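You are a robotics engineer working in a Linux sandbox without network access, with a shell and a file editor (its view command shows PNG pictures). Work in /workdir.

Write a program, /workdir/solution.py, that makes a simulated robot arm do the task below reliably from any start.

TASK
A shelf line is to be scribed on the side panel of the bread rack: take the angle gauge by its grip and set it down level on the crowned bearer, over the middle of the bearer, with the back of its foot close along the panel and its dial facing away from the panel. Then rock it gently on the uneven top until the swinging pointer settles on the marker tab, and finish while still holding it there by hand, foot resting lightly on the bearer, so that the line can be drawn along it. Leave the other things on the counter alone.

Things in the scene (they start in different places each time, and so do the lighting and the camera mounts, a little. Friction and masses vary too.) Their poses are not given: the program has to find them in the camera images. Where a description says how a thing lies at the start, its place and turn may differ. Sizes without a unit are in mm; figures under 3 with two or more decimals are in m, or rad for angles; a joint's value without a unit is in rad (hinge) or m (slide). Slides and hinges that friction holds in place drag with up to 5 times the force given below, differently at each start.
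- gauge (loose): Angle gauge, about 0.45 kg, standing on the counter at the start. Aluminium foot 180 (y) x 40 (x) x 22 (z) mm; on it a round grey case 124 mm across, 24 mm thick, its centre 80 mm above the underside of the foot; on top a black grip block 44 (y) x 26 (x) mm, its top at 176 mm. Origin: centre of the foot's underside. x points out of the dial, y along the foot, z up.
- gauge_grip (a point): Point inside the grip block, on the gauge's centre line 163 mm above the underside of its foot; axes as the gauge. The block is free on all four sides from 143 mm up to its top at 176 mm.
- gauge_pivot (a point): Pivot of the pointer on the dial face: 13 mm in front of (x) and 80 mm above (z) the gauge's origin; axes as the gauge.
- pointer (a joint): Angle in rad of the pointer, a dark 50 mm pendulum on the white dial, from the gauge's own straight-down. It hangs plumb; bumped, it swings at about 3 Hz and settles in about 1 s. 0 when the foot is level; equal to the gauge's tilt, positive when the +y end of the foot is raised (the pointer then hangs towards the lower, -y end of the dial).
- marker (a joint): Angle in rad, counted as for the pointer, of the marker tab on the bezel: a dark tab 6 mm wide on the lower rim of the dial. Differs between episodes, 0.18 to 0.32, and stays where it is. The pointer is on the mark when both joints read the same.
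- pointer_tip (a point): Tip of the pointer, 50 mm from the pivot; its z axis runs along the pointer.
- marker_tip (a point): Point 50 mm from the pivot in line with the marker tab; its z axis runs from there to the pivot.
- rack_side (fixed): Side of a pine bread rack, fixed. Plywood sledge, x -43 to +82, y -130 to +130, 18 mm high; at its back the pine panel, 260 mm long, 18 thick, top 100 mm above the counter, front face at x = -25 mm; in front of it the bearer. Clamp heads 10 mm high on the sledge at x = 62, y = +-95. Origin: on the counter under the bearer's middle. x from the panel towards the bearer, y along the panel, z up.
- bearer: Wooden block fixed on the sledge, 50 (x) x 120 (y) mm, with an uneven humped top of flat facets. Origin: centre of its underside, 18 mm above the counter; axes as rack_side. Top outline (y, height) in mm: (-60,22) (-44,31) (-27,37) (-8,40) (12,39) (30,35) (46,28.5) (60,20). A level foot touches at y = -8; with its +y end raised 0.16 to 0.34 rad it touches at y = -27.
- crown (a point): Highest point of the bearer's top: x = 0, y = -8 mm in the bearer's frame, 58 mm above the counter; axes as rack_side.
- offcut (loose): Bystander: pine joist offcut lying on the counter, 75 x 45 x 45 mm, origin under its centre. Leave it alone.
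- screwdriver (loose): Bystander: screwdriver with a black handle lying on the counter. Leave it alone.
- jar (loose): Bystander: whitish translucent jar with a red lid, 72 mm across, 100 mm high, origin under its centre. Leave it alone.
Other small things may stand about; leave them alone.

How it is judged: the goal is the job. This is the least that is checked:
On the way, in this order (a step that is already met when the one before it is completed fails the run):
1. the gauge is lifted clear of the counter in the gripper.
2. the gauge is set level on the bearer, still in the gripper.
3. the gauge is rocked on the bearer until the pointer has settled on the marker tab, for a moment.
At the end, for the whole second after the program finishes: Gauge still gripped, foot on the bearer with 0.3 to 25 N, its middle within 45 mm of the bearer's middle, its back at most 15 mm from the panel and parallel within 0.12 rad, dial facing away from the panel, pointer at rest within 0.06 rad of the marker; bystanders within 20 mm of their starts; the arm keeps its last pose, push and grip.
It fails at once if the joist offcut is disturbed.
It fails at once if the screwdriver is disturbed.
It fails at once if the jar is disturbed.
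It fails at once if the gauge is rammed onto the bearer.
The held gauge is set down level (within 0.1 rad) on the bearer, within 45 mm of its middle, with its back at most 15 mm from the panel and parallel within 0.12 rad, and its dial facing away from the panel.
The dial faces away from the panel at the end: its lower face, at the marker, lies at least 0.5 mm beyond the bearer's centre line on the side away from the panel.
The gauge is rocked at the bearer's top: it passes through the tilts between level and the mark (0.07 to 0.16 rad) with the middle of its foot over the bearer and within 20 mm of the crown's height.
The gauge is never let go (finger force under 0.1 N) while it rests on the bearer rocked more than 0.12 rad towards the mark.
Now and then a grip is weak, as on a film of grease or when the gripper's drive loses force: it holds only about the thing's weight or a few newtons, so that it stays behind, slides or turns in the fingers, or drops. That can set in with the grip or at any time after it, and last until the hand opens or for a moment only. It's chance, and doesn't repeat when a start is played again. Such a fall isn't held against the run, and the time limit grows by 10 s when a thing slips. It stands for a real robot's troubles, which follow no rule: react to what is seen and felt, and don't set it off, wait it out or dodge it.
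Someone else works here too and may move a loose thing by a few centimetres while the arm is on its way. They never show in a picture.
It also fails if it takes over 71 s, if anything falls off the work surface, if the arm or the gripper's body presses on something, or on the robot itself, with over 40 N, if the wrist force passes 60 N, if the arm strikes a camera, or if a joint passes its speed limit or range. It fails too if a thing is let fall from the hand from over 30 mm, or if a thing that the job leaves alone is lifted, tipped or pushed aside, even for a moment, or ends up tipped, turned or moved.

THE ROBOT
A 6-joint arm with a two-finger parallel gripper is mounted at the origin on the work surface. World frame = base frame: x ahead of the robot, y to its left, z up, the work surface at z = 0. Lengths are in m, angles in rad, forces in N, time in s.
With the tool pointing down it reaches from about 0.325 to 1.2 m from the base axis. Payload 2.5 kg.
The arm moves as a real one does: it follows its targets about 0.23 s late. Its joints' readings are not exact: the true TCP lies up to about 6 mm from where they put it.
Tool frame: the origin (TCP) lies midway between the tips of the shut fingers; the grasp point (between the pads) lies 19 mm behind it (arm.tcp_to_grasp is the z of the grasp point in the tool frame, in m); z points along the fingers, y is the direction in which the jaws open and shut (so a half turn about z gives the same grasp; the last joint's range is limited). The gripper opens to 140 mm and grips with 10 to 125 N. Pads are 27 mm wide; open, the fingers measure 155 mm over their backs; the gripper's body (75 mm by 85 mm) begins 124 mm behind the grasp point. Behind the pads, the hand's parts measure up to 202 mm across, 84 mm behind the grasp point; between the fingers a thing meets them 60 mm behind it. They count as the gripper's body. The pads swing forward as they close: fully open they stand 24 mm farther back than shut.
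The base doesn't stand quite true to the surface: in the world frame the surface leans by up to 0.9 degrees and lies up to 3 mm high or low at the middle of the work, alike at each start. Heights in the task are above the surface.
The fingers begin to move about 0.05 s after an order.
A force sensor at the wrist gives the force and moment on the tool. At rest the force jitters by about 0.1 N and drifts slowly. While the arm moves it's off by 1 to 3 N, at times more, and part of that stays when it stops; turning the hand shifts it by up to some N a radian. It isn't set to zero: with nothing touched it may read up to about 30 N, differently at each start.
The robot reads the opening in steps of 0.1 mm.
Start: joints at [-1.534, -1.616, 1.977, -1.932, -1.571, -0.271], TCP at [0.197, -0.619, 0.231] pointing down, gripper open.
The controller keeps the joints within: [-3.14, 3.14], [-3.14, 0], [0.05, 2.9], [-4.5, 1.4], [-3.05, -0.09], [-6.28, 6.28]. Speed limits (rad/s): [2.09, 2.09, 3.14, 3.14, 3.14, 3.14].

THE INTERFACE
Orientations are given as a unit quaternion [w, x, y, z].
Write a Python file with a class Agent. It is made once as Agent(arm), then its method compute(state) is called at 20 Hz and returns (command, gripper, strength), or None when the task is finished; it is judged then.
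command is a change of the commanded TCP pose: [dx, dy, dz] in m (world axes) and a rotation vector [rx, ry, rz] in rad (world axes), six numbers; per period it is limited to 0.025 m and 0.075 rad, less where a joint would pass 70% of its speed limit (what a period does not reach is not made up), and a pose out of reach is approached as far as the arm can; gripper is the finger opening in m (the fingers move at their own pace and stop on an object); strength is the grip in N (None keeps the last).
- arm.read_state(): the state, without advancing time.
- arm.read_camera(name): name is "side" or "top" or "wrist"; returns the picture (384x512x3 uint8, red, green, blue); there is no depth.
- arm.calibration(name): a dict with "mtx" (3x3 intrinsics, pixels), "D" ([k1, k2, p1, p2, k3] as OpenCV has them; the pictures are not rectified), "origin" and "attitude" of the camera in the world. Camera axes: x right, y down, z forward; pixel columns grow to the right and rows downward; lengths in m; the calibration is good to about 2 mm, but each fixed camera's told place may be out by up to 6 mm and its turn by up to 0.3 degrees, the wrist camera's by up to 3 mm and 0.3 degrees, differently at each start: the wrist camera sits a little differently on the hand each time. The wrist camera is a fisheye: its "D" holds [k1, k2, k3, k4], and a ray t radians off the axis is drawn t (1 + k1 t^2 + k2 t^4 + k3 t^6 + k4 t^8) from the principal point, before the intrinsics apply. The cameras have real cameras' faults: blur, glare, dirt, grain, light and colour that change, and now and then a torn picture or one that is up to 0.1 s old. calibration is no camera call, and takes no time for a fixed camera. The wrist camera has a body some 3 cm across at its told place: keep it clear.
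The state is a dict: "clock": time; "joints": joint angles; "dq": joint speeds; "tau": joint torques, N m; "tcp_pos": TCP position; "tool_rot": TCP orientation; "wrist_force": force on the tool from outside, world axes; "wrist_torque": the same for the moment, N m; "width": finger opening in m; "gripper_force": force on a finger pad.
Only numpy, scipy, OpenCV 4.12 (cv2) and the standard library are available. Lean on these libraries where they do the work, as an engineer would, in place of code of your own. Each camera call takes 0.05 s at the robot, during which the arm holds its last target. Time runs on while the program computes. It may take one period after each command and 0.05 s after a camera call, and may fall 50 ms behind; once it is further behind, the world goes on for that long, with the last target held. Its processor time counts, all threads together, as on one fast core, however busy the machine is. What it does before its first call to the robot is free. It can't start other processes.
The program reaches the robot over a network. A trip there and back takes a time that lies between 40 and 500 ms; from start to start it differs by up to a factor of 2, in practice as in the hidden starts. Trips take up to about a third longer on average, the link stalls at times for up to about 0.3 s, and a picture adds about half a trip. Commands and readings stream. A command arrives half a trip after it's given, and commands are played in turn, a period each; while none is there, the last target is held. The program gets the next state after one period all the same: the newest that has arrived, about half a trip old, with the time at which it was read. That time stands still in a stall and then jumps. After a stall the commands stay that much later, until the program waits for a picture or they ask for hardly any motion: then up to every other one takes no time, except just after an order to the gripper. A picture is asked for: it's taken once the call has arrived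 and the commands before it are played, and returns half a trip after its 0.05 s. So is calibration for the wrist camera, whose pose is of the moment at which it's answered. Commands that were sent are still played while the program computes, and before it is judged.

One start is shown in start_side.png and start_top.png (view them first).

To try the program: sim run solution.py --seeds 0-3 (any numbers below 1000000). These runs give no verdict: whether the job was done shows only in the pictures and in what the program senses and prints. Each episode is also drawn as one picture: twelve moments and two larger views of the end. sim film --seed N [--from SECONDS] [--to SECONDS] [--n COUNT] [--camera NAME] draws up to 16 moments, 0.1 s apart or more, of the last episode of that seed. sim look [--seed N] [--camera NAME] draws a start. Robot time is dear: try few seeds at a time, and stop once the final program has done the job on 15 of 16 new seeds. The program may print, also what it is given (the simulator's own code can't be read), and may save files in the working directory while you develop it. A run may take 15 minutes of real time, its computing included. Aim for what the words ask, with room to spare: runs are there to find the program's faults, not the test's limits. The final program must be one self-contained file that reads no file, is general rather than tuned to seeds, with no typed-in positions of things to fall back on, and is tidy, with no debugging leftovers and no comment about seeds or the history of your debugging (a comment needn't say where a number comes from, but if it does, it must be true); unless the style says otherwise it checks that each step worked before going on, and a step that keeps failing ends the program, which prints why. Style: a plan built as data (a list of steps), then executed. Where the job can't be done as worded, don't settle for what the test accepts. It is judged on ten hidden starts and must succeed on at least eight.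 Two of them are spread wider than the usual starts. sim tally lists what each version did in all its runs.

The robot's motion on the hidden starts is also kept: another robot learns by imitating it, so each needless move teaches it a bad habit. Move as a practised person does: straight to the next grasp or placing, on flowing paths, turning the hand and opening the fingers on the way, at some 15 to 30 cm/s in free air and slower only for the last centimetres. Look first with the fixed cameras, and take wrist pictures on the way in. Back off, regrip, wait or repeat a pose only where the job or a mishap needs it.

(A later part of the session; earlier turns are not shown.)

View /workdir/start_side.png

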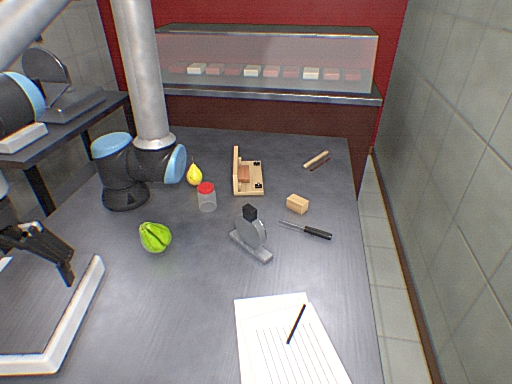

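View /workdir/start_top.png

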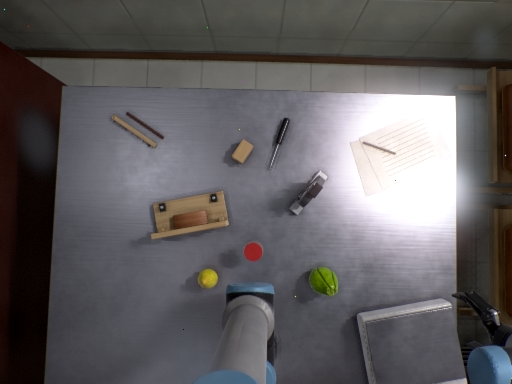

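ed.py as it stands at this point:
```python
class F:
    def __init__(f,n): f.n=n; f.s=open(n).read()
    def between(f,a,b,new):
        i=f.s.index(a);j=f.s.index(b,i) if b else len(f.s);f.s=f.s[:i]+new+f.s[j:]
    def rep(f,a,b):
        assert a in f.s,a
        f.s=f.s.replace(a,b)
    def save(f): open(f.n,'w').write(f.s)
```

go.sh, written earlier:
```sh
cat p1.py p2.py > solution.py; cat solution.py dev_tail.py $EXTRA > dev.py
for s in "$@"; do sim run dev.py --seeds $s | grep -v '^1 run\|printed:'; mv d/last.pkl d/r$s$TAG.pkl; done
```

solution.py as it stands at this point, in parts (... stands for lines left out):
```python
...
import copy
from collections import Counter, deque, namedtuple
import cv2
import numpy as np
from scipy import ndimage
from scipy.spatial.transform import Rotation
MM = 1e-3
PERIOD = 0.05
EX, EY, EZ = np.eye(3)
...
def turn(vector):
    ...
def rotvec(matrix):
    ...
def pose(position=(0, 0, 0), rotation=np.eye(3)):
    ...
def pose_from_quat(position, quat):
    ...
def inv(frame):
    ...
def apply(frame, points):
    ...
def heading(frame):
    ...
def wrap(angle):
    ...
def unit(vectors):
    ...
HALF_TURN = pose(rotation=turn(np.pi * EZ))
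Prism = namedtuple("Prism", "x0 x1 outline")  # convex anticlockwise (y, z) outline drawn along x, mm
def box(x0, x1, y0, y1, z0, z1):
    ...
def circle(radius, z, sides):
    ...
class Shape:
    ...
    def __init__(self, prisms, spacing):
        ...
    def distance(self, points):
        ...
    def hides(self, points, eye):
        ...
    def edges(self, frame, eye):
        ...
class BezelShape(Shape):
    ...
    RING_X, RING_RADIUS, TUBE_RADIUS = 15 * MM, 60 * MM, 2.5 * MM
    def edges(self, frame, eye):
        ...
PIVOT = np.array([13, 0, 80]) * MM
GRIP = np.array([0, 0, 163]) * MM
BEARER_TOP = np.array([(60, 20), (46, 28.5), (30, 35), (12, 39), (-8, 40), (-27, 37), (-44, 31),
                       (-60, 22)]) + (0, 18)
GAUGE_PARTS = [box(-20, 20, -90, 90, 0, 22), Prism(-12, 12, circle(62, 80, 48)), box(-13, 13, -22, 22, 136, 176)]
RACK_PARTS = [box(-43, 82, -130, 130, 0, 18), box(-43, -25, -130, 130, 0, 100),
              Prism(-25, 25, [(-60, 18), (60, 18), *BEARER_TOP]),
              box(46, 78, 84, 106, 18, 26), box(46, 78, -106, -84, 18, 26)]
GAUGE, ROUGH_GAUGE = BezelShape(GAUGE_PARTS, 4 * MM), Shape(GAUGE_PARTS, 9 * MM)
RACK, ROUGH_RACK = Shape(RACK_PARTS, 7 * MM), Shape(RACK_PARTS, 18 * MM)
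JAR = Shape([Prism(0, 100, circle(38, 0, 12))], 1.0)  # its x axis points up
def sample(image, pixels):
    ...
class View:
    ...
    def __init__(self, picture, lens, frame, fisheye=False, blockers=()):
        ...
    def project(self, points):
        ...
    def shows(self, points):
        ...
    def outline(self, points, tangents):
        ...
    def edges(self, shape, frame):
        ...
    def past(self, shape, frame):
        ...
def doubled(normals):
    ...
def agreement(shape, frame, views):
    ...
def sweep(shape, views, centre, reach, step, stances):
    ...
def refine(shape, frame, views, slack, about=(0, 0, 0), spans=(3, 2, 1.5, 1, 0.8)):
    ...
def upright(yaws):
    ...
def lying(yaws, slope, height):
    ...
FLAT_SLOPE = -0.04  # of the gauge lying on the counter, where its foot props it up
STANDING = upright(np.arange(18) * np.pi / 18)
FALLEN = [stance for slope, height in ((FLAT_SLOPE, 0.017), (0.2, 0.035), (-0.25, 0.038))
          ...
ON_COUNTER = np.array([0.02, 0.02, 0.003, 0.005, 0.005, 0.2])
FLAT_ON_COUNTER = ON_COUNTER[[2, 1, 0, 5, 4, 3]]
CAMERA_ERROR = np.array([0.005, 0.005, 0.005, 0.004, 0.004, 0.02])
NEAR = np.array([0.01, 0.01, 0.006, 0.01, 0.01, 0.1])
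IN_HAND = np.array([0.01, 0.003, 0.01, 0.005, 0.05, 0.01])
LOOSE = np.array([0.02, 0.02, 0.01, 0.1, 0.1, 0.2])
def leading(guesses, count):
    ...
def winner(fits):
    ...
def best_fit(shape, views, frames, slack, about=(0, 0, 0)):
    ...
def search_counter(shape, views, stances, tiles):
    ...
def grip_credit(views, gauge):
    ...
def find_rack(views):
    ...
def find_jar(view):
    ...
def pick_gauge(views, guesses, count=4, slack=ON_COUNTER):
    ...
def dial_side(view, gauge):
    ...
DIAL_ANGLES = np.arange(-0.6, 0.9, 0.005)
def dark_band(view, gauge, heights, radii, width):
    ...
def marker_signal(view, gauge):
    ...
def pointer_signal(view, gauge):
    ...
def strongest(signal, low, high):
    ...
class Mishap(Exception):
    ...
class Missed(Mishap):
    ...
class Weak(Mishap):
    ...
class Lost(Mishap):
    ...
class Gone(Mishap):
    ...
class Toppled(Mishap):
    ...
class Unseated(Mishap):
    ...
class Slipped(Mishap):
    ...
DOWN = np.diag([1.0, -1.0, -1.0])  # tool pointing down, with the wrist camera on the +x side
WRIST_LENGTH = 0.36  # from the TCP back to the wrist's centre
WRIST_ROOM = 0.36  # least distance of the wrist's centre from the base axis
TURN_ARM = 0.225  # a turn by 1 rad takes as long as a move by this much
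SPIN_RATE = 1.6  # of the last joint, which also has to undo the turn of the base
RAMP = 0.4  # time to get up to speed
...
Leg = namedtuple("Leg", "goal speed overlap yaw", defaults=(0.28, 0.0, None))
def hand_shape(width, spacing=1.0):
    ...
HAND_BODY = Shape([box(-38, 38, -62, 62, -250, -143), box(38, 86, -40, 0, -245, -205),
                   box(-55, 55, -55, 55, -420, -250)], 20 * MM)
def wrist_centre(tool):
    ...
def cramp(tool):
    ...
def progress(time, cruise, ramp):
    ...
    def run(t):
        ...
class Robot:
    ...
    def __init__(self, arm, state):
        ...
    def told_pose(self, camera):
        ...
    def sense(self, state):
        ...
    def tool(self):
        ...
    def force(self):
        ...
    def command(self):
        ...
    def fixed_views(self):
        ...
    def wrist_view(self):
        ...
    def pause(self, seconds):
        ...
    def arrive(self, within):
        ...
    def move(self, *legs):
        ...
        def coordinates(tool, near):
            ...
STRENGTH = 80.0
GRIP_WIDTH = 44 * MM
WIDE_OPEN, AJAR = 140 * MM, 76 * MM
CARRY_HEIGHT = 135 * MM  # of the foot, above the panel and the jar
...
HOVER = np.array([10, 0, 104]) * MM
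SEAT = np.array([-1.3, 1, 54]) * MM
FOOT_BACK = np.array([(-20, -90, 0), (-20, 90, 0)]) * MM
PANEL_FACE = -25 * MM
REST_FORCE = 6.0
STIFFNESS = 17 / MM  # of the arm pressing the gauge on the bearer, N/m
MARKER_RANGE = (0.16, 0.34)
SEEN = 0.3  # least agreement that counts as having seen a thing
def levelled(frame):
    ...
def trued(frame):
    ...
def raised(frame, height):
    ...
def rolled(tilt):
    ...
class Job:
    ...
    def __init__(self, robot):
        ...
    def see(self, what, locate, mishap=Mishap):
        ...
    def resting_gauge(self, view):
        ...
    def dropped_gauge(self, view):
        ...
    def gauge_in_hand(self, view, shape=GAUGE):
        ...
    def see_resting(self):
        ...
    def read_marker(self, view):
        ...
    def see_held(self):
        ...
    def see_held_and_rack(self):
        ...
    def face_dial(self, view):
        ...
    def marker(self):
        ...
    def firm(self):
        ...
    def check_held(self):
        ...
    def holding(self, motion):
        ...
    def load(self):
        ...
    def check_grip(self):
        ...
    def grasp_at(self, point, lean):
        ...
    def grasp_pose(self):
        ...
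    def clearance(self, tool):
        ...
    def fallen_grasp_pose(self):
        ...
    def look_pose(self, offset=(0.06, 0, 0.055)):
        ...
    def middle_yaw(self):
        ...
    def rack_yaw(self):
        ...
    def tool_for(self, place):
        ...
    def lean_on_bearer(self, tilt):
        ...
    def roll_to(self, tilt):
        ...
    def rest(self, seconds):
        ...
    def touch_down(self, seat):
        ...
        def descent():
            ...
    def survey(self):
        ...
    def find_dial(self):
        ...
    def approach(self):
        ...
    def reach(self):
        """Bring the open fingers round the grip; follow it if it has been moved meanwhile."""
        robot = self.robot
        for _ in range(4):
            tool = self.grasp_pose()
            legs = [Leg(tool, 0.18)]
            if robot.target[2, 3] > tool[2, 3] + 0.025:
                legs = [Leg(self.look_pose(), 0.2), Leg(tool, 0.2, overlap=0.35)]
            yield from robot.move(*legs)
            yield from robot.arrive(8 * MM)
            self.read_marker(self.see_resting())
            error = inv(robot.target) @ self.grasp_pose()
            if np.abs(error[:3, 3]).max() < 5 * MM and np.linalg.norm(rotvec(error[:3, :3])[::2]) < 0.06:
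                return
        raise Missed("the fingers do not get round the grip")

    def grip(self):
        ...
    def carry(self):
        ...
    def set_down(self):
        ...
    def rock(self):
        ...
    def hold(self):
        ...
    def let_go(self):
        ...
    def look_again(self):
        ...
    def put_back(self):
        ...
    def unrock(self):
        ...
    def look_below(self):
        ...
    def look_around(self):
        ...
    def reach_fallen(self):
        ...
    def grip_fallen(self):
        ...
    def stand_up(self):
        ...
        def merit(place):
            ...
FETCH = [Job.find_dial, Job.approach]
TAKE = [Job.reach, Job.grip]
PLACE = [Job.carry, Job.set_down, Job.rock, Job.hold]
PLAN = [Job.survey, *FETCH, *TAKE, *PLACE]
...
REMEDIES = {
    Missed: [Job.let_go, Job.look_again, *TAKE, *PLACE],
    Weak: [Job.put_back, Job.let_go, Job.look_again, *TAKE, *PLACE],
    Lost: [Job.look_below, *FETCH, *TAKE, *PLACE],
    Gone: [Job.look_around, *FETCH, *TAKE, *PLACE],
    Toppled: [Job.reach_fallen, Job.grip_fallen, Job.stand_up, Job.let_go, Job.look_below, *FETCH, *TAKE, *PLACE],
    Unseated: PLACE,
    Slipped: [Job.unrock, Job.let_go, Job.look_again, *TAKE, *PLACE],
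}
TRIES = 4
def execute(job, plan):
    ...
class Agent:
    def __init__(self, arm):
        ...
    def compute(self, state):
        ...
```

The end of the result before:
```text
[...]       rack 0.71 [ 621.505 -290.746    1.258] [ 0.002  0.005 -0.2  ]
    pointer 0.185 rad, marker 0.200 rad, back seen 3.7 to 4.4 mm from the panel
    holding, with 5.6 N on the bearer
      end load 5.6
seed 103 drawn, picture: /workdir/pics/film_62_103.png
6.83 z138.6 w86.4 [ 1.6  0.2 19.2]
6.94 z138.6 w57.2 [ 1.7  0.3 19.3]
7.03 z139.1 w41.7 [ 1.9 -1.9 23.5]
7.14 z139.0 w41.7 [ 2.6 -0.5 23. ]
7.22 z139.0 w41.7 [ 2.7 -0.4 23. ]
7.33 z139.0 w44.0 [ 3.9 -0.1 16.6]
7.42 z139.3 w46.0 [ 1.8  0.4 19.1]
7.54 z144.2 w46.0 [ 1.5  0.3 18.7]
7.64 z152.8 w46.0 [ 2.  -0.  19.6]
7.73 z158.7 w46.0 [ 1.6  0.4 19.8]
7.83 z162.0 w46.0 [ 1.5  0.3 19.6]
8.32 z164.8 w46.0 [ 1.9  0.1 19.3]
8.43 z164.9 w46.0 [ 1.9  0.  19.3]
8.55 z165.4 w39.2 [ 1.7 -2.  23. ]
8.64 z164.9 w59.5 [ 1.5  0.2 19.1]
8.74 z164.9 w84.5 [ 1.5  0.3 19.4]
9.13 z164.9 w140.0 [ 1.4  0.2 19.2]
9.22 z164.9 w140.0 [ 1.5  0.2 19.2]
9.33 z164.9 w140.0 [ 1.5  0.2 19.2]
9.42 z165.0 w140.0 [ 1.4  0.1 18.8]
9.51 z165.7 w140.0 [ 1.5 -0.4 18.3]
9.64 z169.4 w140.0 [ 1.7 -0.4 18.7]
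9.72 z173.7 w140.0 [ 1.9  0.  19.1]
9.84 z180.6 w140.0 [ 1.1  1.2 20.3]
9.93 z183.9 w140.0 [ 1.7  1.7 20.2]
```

```bash
cd /workdir; python3 - <<'E'
from ed import F
f=F('p2.py')
f.between("            legs = [Leg(tool, 0.18)]","            yield from robot.move(*legs)\n            yield from robot.arrive(8",'''            legs = [Leg(tool, 0.2, overlap=0.35)]
            ahead, _, above = (robot.target - tool)[:3, 3] @ levelled(self.gauge)[:3, :3]
            if above > 0.015:  # straddle the grip before coming down
                legs.insert(0, Leg(self.look_pose((ahead, 0, above)), 0.2))
''')
f.save()
E
cat p1.py p2.py > solution.py; python3 -c "import solution" && sim run solution.py --seeds 200-207 | grep -v 'printed:\|drawn' | sed 's/(forces smoothed.*limit)//'
```

```text
seed 200: ran (18.79 s, 0.39 s of it while the program computed)
  peaks : {'wrist_N': 11.82, 'joint_speed': 0.32}
    pointer 0.185 rad, marker 0.180 rad, back seen 2.8 to 2.9 mm from the panel
    holding, with 5.8 N on the bearer
seed 201: ran (19.97 s, 0.58 s of it while the program computed)
  peaks : {'wrist_N': 7.63, 'joint_speed': 0.44}
    pointer 0.220 rad, marker 0.225 rad, back seen 3.4 to 3.4 mm from the panel
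    holding, with 5.1 N on the bearer
seed 202: ran (18.2 s, 0.33 s of it while the program computed)
  peaks : {'wrist_N': 10.71, 'joint_speed': 0.31}
    pointer 0.200 rad, marker 0.200 rad, back seen 4.1 to 4.3 mm from the panel
    holding, with 6.0 N on the bearer
seed 203: ran (20.61 s, 0.26 s of it while the program computed)
  peaks : {'wrist_N': 10.47, 'joint_speed': 0.28}; upsets: ['gauge was moved 23 mm at 6.5 s']
    pointer 0.250 rad, marker 0.260 rad, back seen 3.0 to 3.4 mm from the panel
    holding, with 5.4 N on the bearer
seed 204: ran (20.09 s, 0.42 s of it while the program computed)
  peaks : {'wrist_N': 10.61, 'joint_speed': 0.34}
    pointer 0.180 rad, marker 0.190 rad, back seen 3.8 to 4.0 mm from the panel
    holding, with 6.2 N on the bearer
seed 205: ran (21.12 s, 0.28 s of it while the program computed)
  peaks : {'wrist_N': 9.48, 'joint_speed': 0.53}; upsets: ['gauge was moved 21 mm at 5.0 s']
    pointer 0.200 rad, marker 0.200 rad, back seen 3.7 to 4.2 mm from the panel
    holding, with 6.7 N on the bearer
seed 206: ran (21.17 s, 0.5 s of it while the program computed)
  peaks : {'wrist_N': 10.97, 'joint_speed': 0.32}; upsets: ['gauge was moved 22 mm at 6.7 s']
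    pointer 0.230 rad, marker 0.245 rad, back seen 3.7 to 3.7 mm from the panel
    holding, with 5.5 N on the bearer
seed 207: ran (21.47 s, 0.35 s of it while the program computed)
  peaks : {'wrist_N': 11.15, 'joint_speed': 0.51}; upsets: ['gauge was moved 16 mm at 5.0 s']
    pointer 0.215 rad, marker 0.220 rad, back seen 4.2 to 4.3 mm from the panel
    holding, with 5.5 N on the bearer
8 run
```

```bash
cd /workdir; sim run solution.py --seeds 208-215 | grep -v 'printed:\|drawn' | sed 's/(forces smoothed.*limit)//'; python3 -c "
import cv2,glob,numpy as np
I=[cv2.resize(cv2.imread(glob.glob('pics/film_*_%d.png'%s)[0])[780:950,200:460],None,fx=1.9,fy=1.9,interpolation=cv2.INTER_CUBIC) for s in range(200,216)]
cv2.imwrite('v.png',np.vstack([np.hstack(I[i:i+4]) for i in range(0,16,4)]))"; sim tally
```

View /workdir/v.png

```text
seed 208: ran (19.21 s, 0.34 s of it while the program computed)
  peaks : {'wrist_N': 9.21, 'joint_speed': 0.54}
    pointer 0.265 rad, marker 0.275 rad, back seen 2.4 to 2.9 mm from the panel
    holding, with 6.2 N on the bearer
seed 209: ran (19.05 s, 0.32 s of it while the program computed)
  peaks : {'wrist_N': 9.36, 'joint_speed': 0.46}
    pointer 0.185 rad, marker 0.195 rad, back seen 3.6 to 3.8 mm from the panel
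    holding, with 6.6 N on the bearer
seed 210: ran (27.13 s, 0.3 s of it while the program computed)
  peaks : {'wrist_N': 10.03, 'joint_speed': 0.45}; upsets: ['gauge was moved 23 mm at 6.0 s']
    pointer 0.300 rad, marker 0.305 rad, back seen 5.2 to 6.3 mm from the panel
    holding, with 6.2 N on the bearer
seed 211: ran (20.9 s, 0.33 s of it while the program computed)
  peaks : {'wrist_N': 9.88, 'joint_speed': 0.34}; upsets: ['gauge was moved 22 mm at 6.2 s']
    pointer 0.165 rad, marker 0.185 rad, back seen 3.1 to 3.5 mm from the panel
    holding, with 5.5 N on the bearer
seed 212: ran (18.76 s, 0.32 s of it while the program computed)
  peaks : {'wrist_N': 10.62, 'joint_speed': 0.27}
    pointer 0.220 rad, marker 0.215 rad, back seen 2.9 to 3.2 mm from the panel
    holding, with 5.8 N on the bearer
seed 213: ran (23.31 s, 0.47 s of it while the program computed)
  peaks : {'wrist_N': 9.04, 'joint_speed': 0.3}
    carry: the grip has lost its force
    pointer 0.235 rad, marker 0.240 rad, back seen 3.6 to 3.7 mm from the panel
    holding, with 6.4 N on the bearer
seed 214: ran (20.23 s, 0.46 s of it while the program computed)
  peaks : {'wrist_N': 12.41, 'joint_speed': 0.46}; upsets: ['gauge was moved 24 mm at 5.1 s']
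    pointer 0.260 rad, marker 0.250 rad, back seen 3.2 to 3.9 mm from the panel
    holding, with 5.0 N on the bearer
seed 215: ran (19.77 s, 0.23 s of it while the program computed)
  peaks : {'wrist_N': 13.48, 'joint_speed': 0.26}; upsets: ['gauge was moved 25 mm at 3.9 s']
    pointer 0.275 rad, marker 0.280 rad, back seen 3.4 to 3.7 mm from the panel
    holding, with 5.6 N on the bearer
8 run
versions 1-7: 41 runs
version 8, dev.py: 1 runs, on seeds 27; peak wrist force 12 N, highest fall 0 mm, largest shift of a thing to be left alone 0 mm
version 9, dev.py: 1 runs, on seeds 21; peak wrist force 41 N, highest fall 120 mm, largest shift of a thing to be left alone 11 mm
version 10, dev.py: 3 runs, on seeds 21-22,25; peak wrist force 11 N, highest fall 101 mm, largest shift of a thing to be left alone 35 mm
version 11, dev.py: 2 runs, on seeds 11,21; peak wrist force 21 N, highest fall 98 mm, largest shift of a thing to be left alone 4 mm
version 12, dev.py: 1 runs, on seeds 13; peak wrist force 17 N, highest fall 0 mm, largest shift of a thing to be left alone 0 mm
version 13, dev.py: 1 runs, on seeds 28; peak wrist force 9 N, highest fall 0 mm, largest shift of a thing to be left alone 0 mm
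version 14, dev.py: 1 runs, on seeds 29; peak wrist force 32 N, highest fall 22 mm, largest shift of a thing to be left alone 0 mm
version 15, dev.py: 1 runs, on seeds 28; peak wrist force 8 N, highest fall 0 mm, largest shift of a thing to be left alone 0 mm
version 16, solution.py: 8 runs, on seeds 100-107; peak wrist force 68 N, highest fall 0 mm, largest shift of a thing to be left alone 0 mm
version 17, dev.py: 1 runs, on seeds 103; peak wrist force 10 N, highest fall 0 mm, largest shift of a thing to be left alone 0 mm
version 18, dev.py: 1 runs, on seeds 103; peak wrist force 8 N, highest fall 0 mm, largest shift of a thing to be left alone 0 mm
version 19, solution.py as it stands: 16 runs, on seeds 200-215; peak wrist force 14 N, highest fall 0 mm, largest shift of a thing to be left alone 0 mm
```

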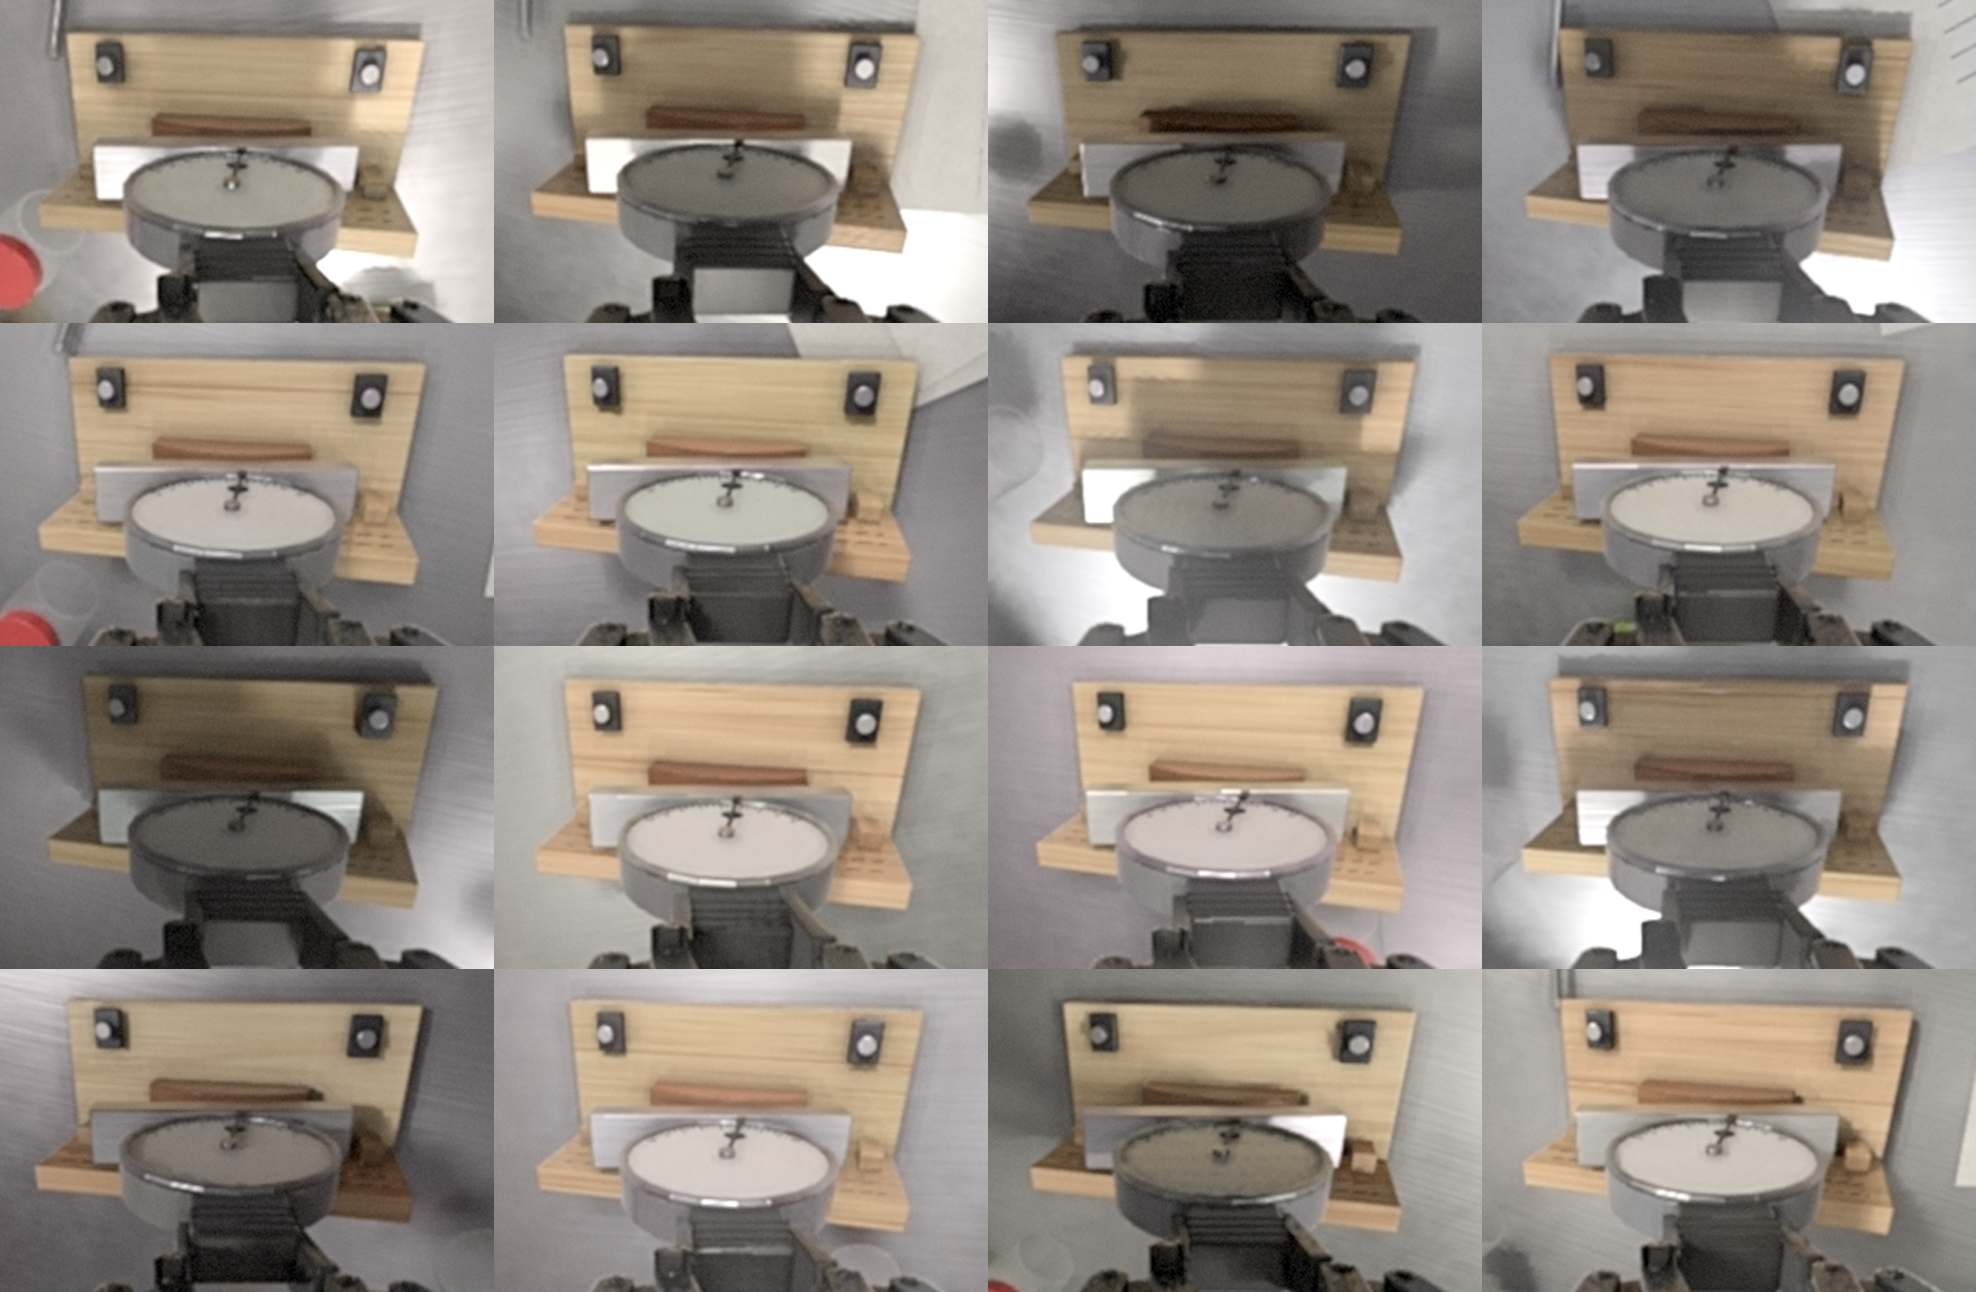

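```bash
cd /workdir; f=$(sim film --seed 210 --from 3 --to 19 --n 16 --camera wrist | grep -o '/workdir.*png'); cp $f v.png; grep -niE 'seed|debug|pickle|open\(|inject' solution.py; grep -n '^import\|^from' solution.py; python3 - <<'E'
import re
s=open('solution.py').read()
print([n for n in set(re.findall(r'def (\w+)',s)+re.findall(r'^([A-Z_]+) =',s,re.M)) if len(re.findall(r'\b'+n+r'\b',s))<2])
E
mkdir -p dev; mv p1.py p2.py dev.py dev_tail.py dbg.py ed.py e1.py inj_*.py t*.py ld.py mk.py vw.py probe.py go.sh d v2.png dev/; rm -rf __pycache__; ls
```

View /workdir/v.png

```text
5:import copy
6:from collections import Counter, deque, namedtuple
8:import cv2
9:import numpy as np
10:from scipy import ndimage
11:from scipy.spatial.transform import Rotation
['compute']
dev
pics
solution.py
start_side.png
start_top.png
v.png
```

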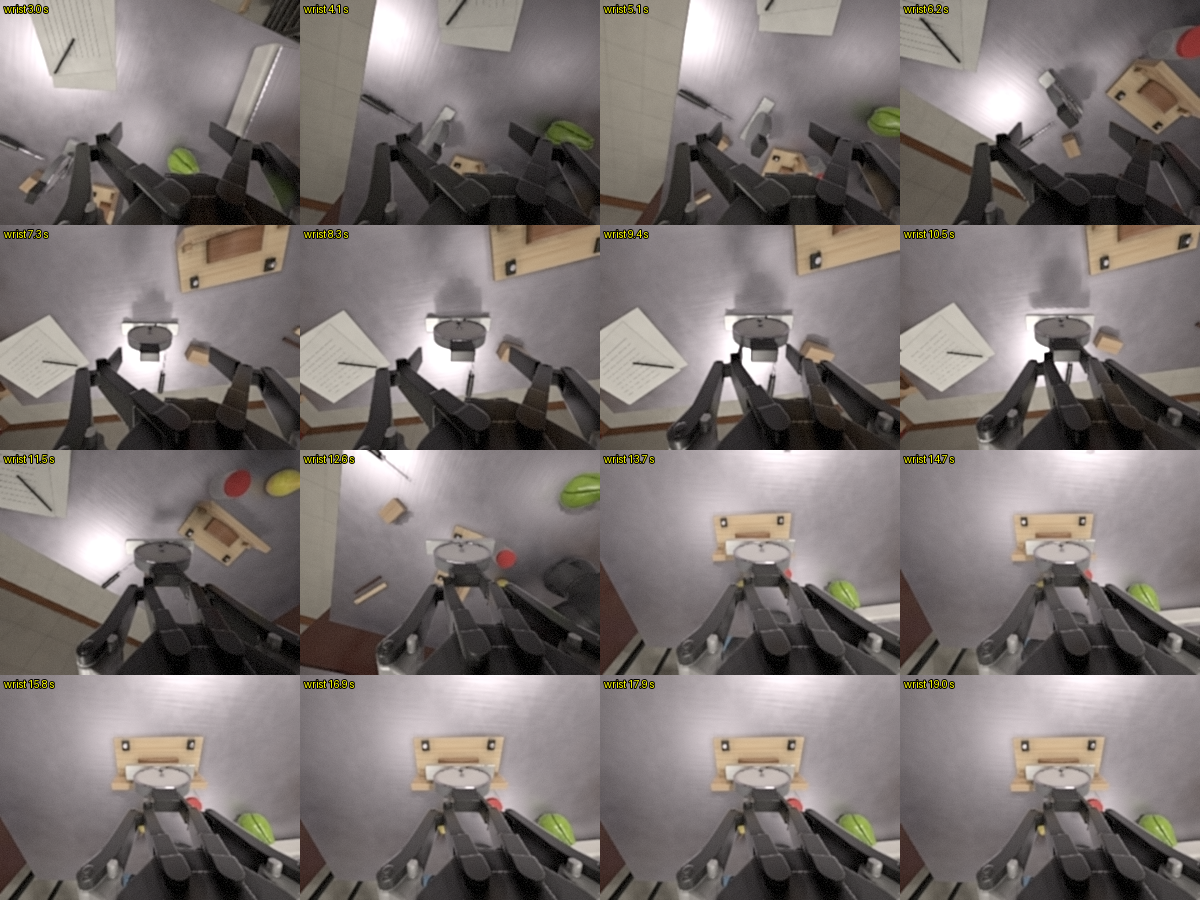

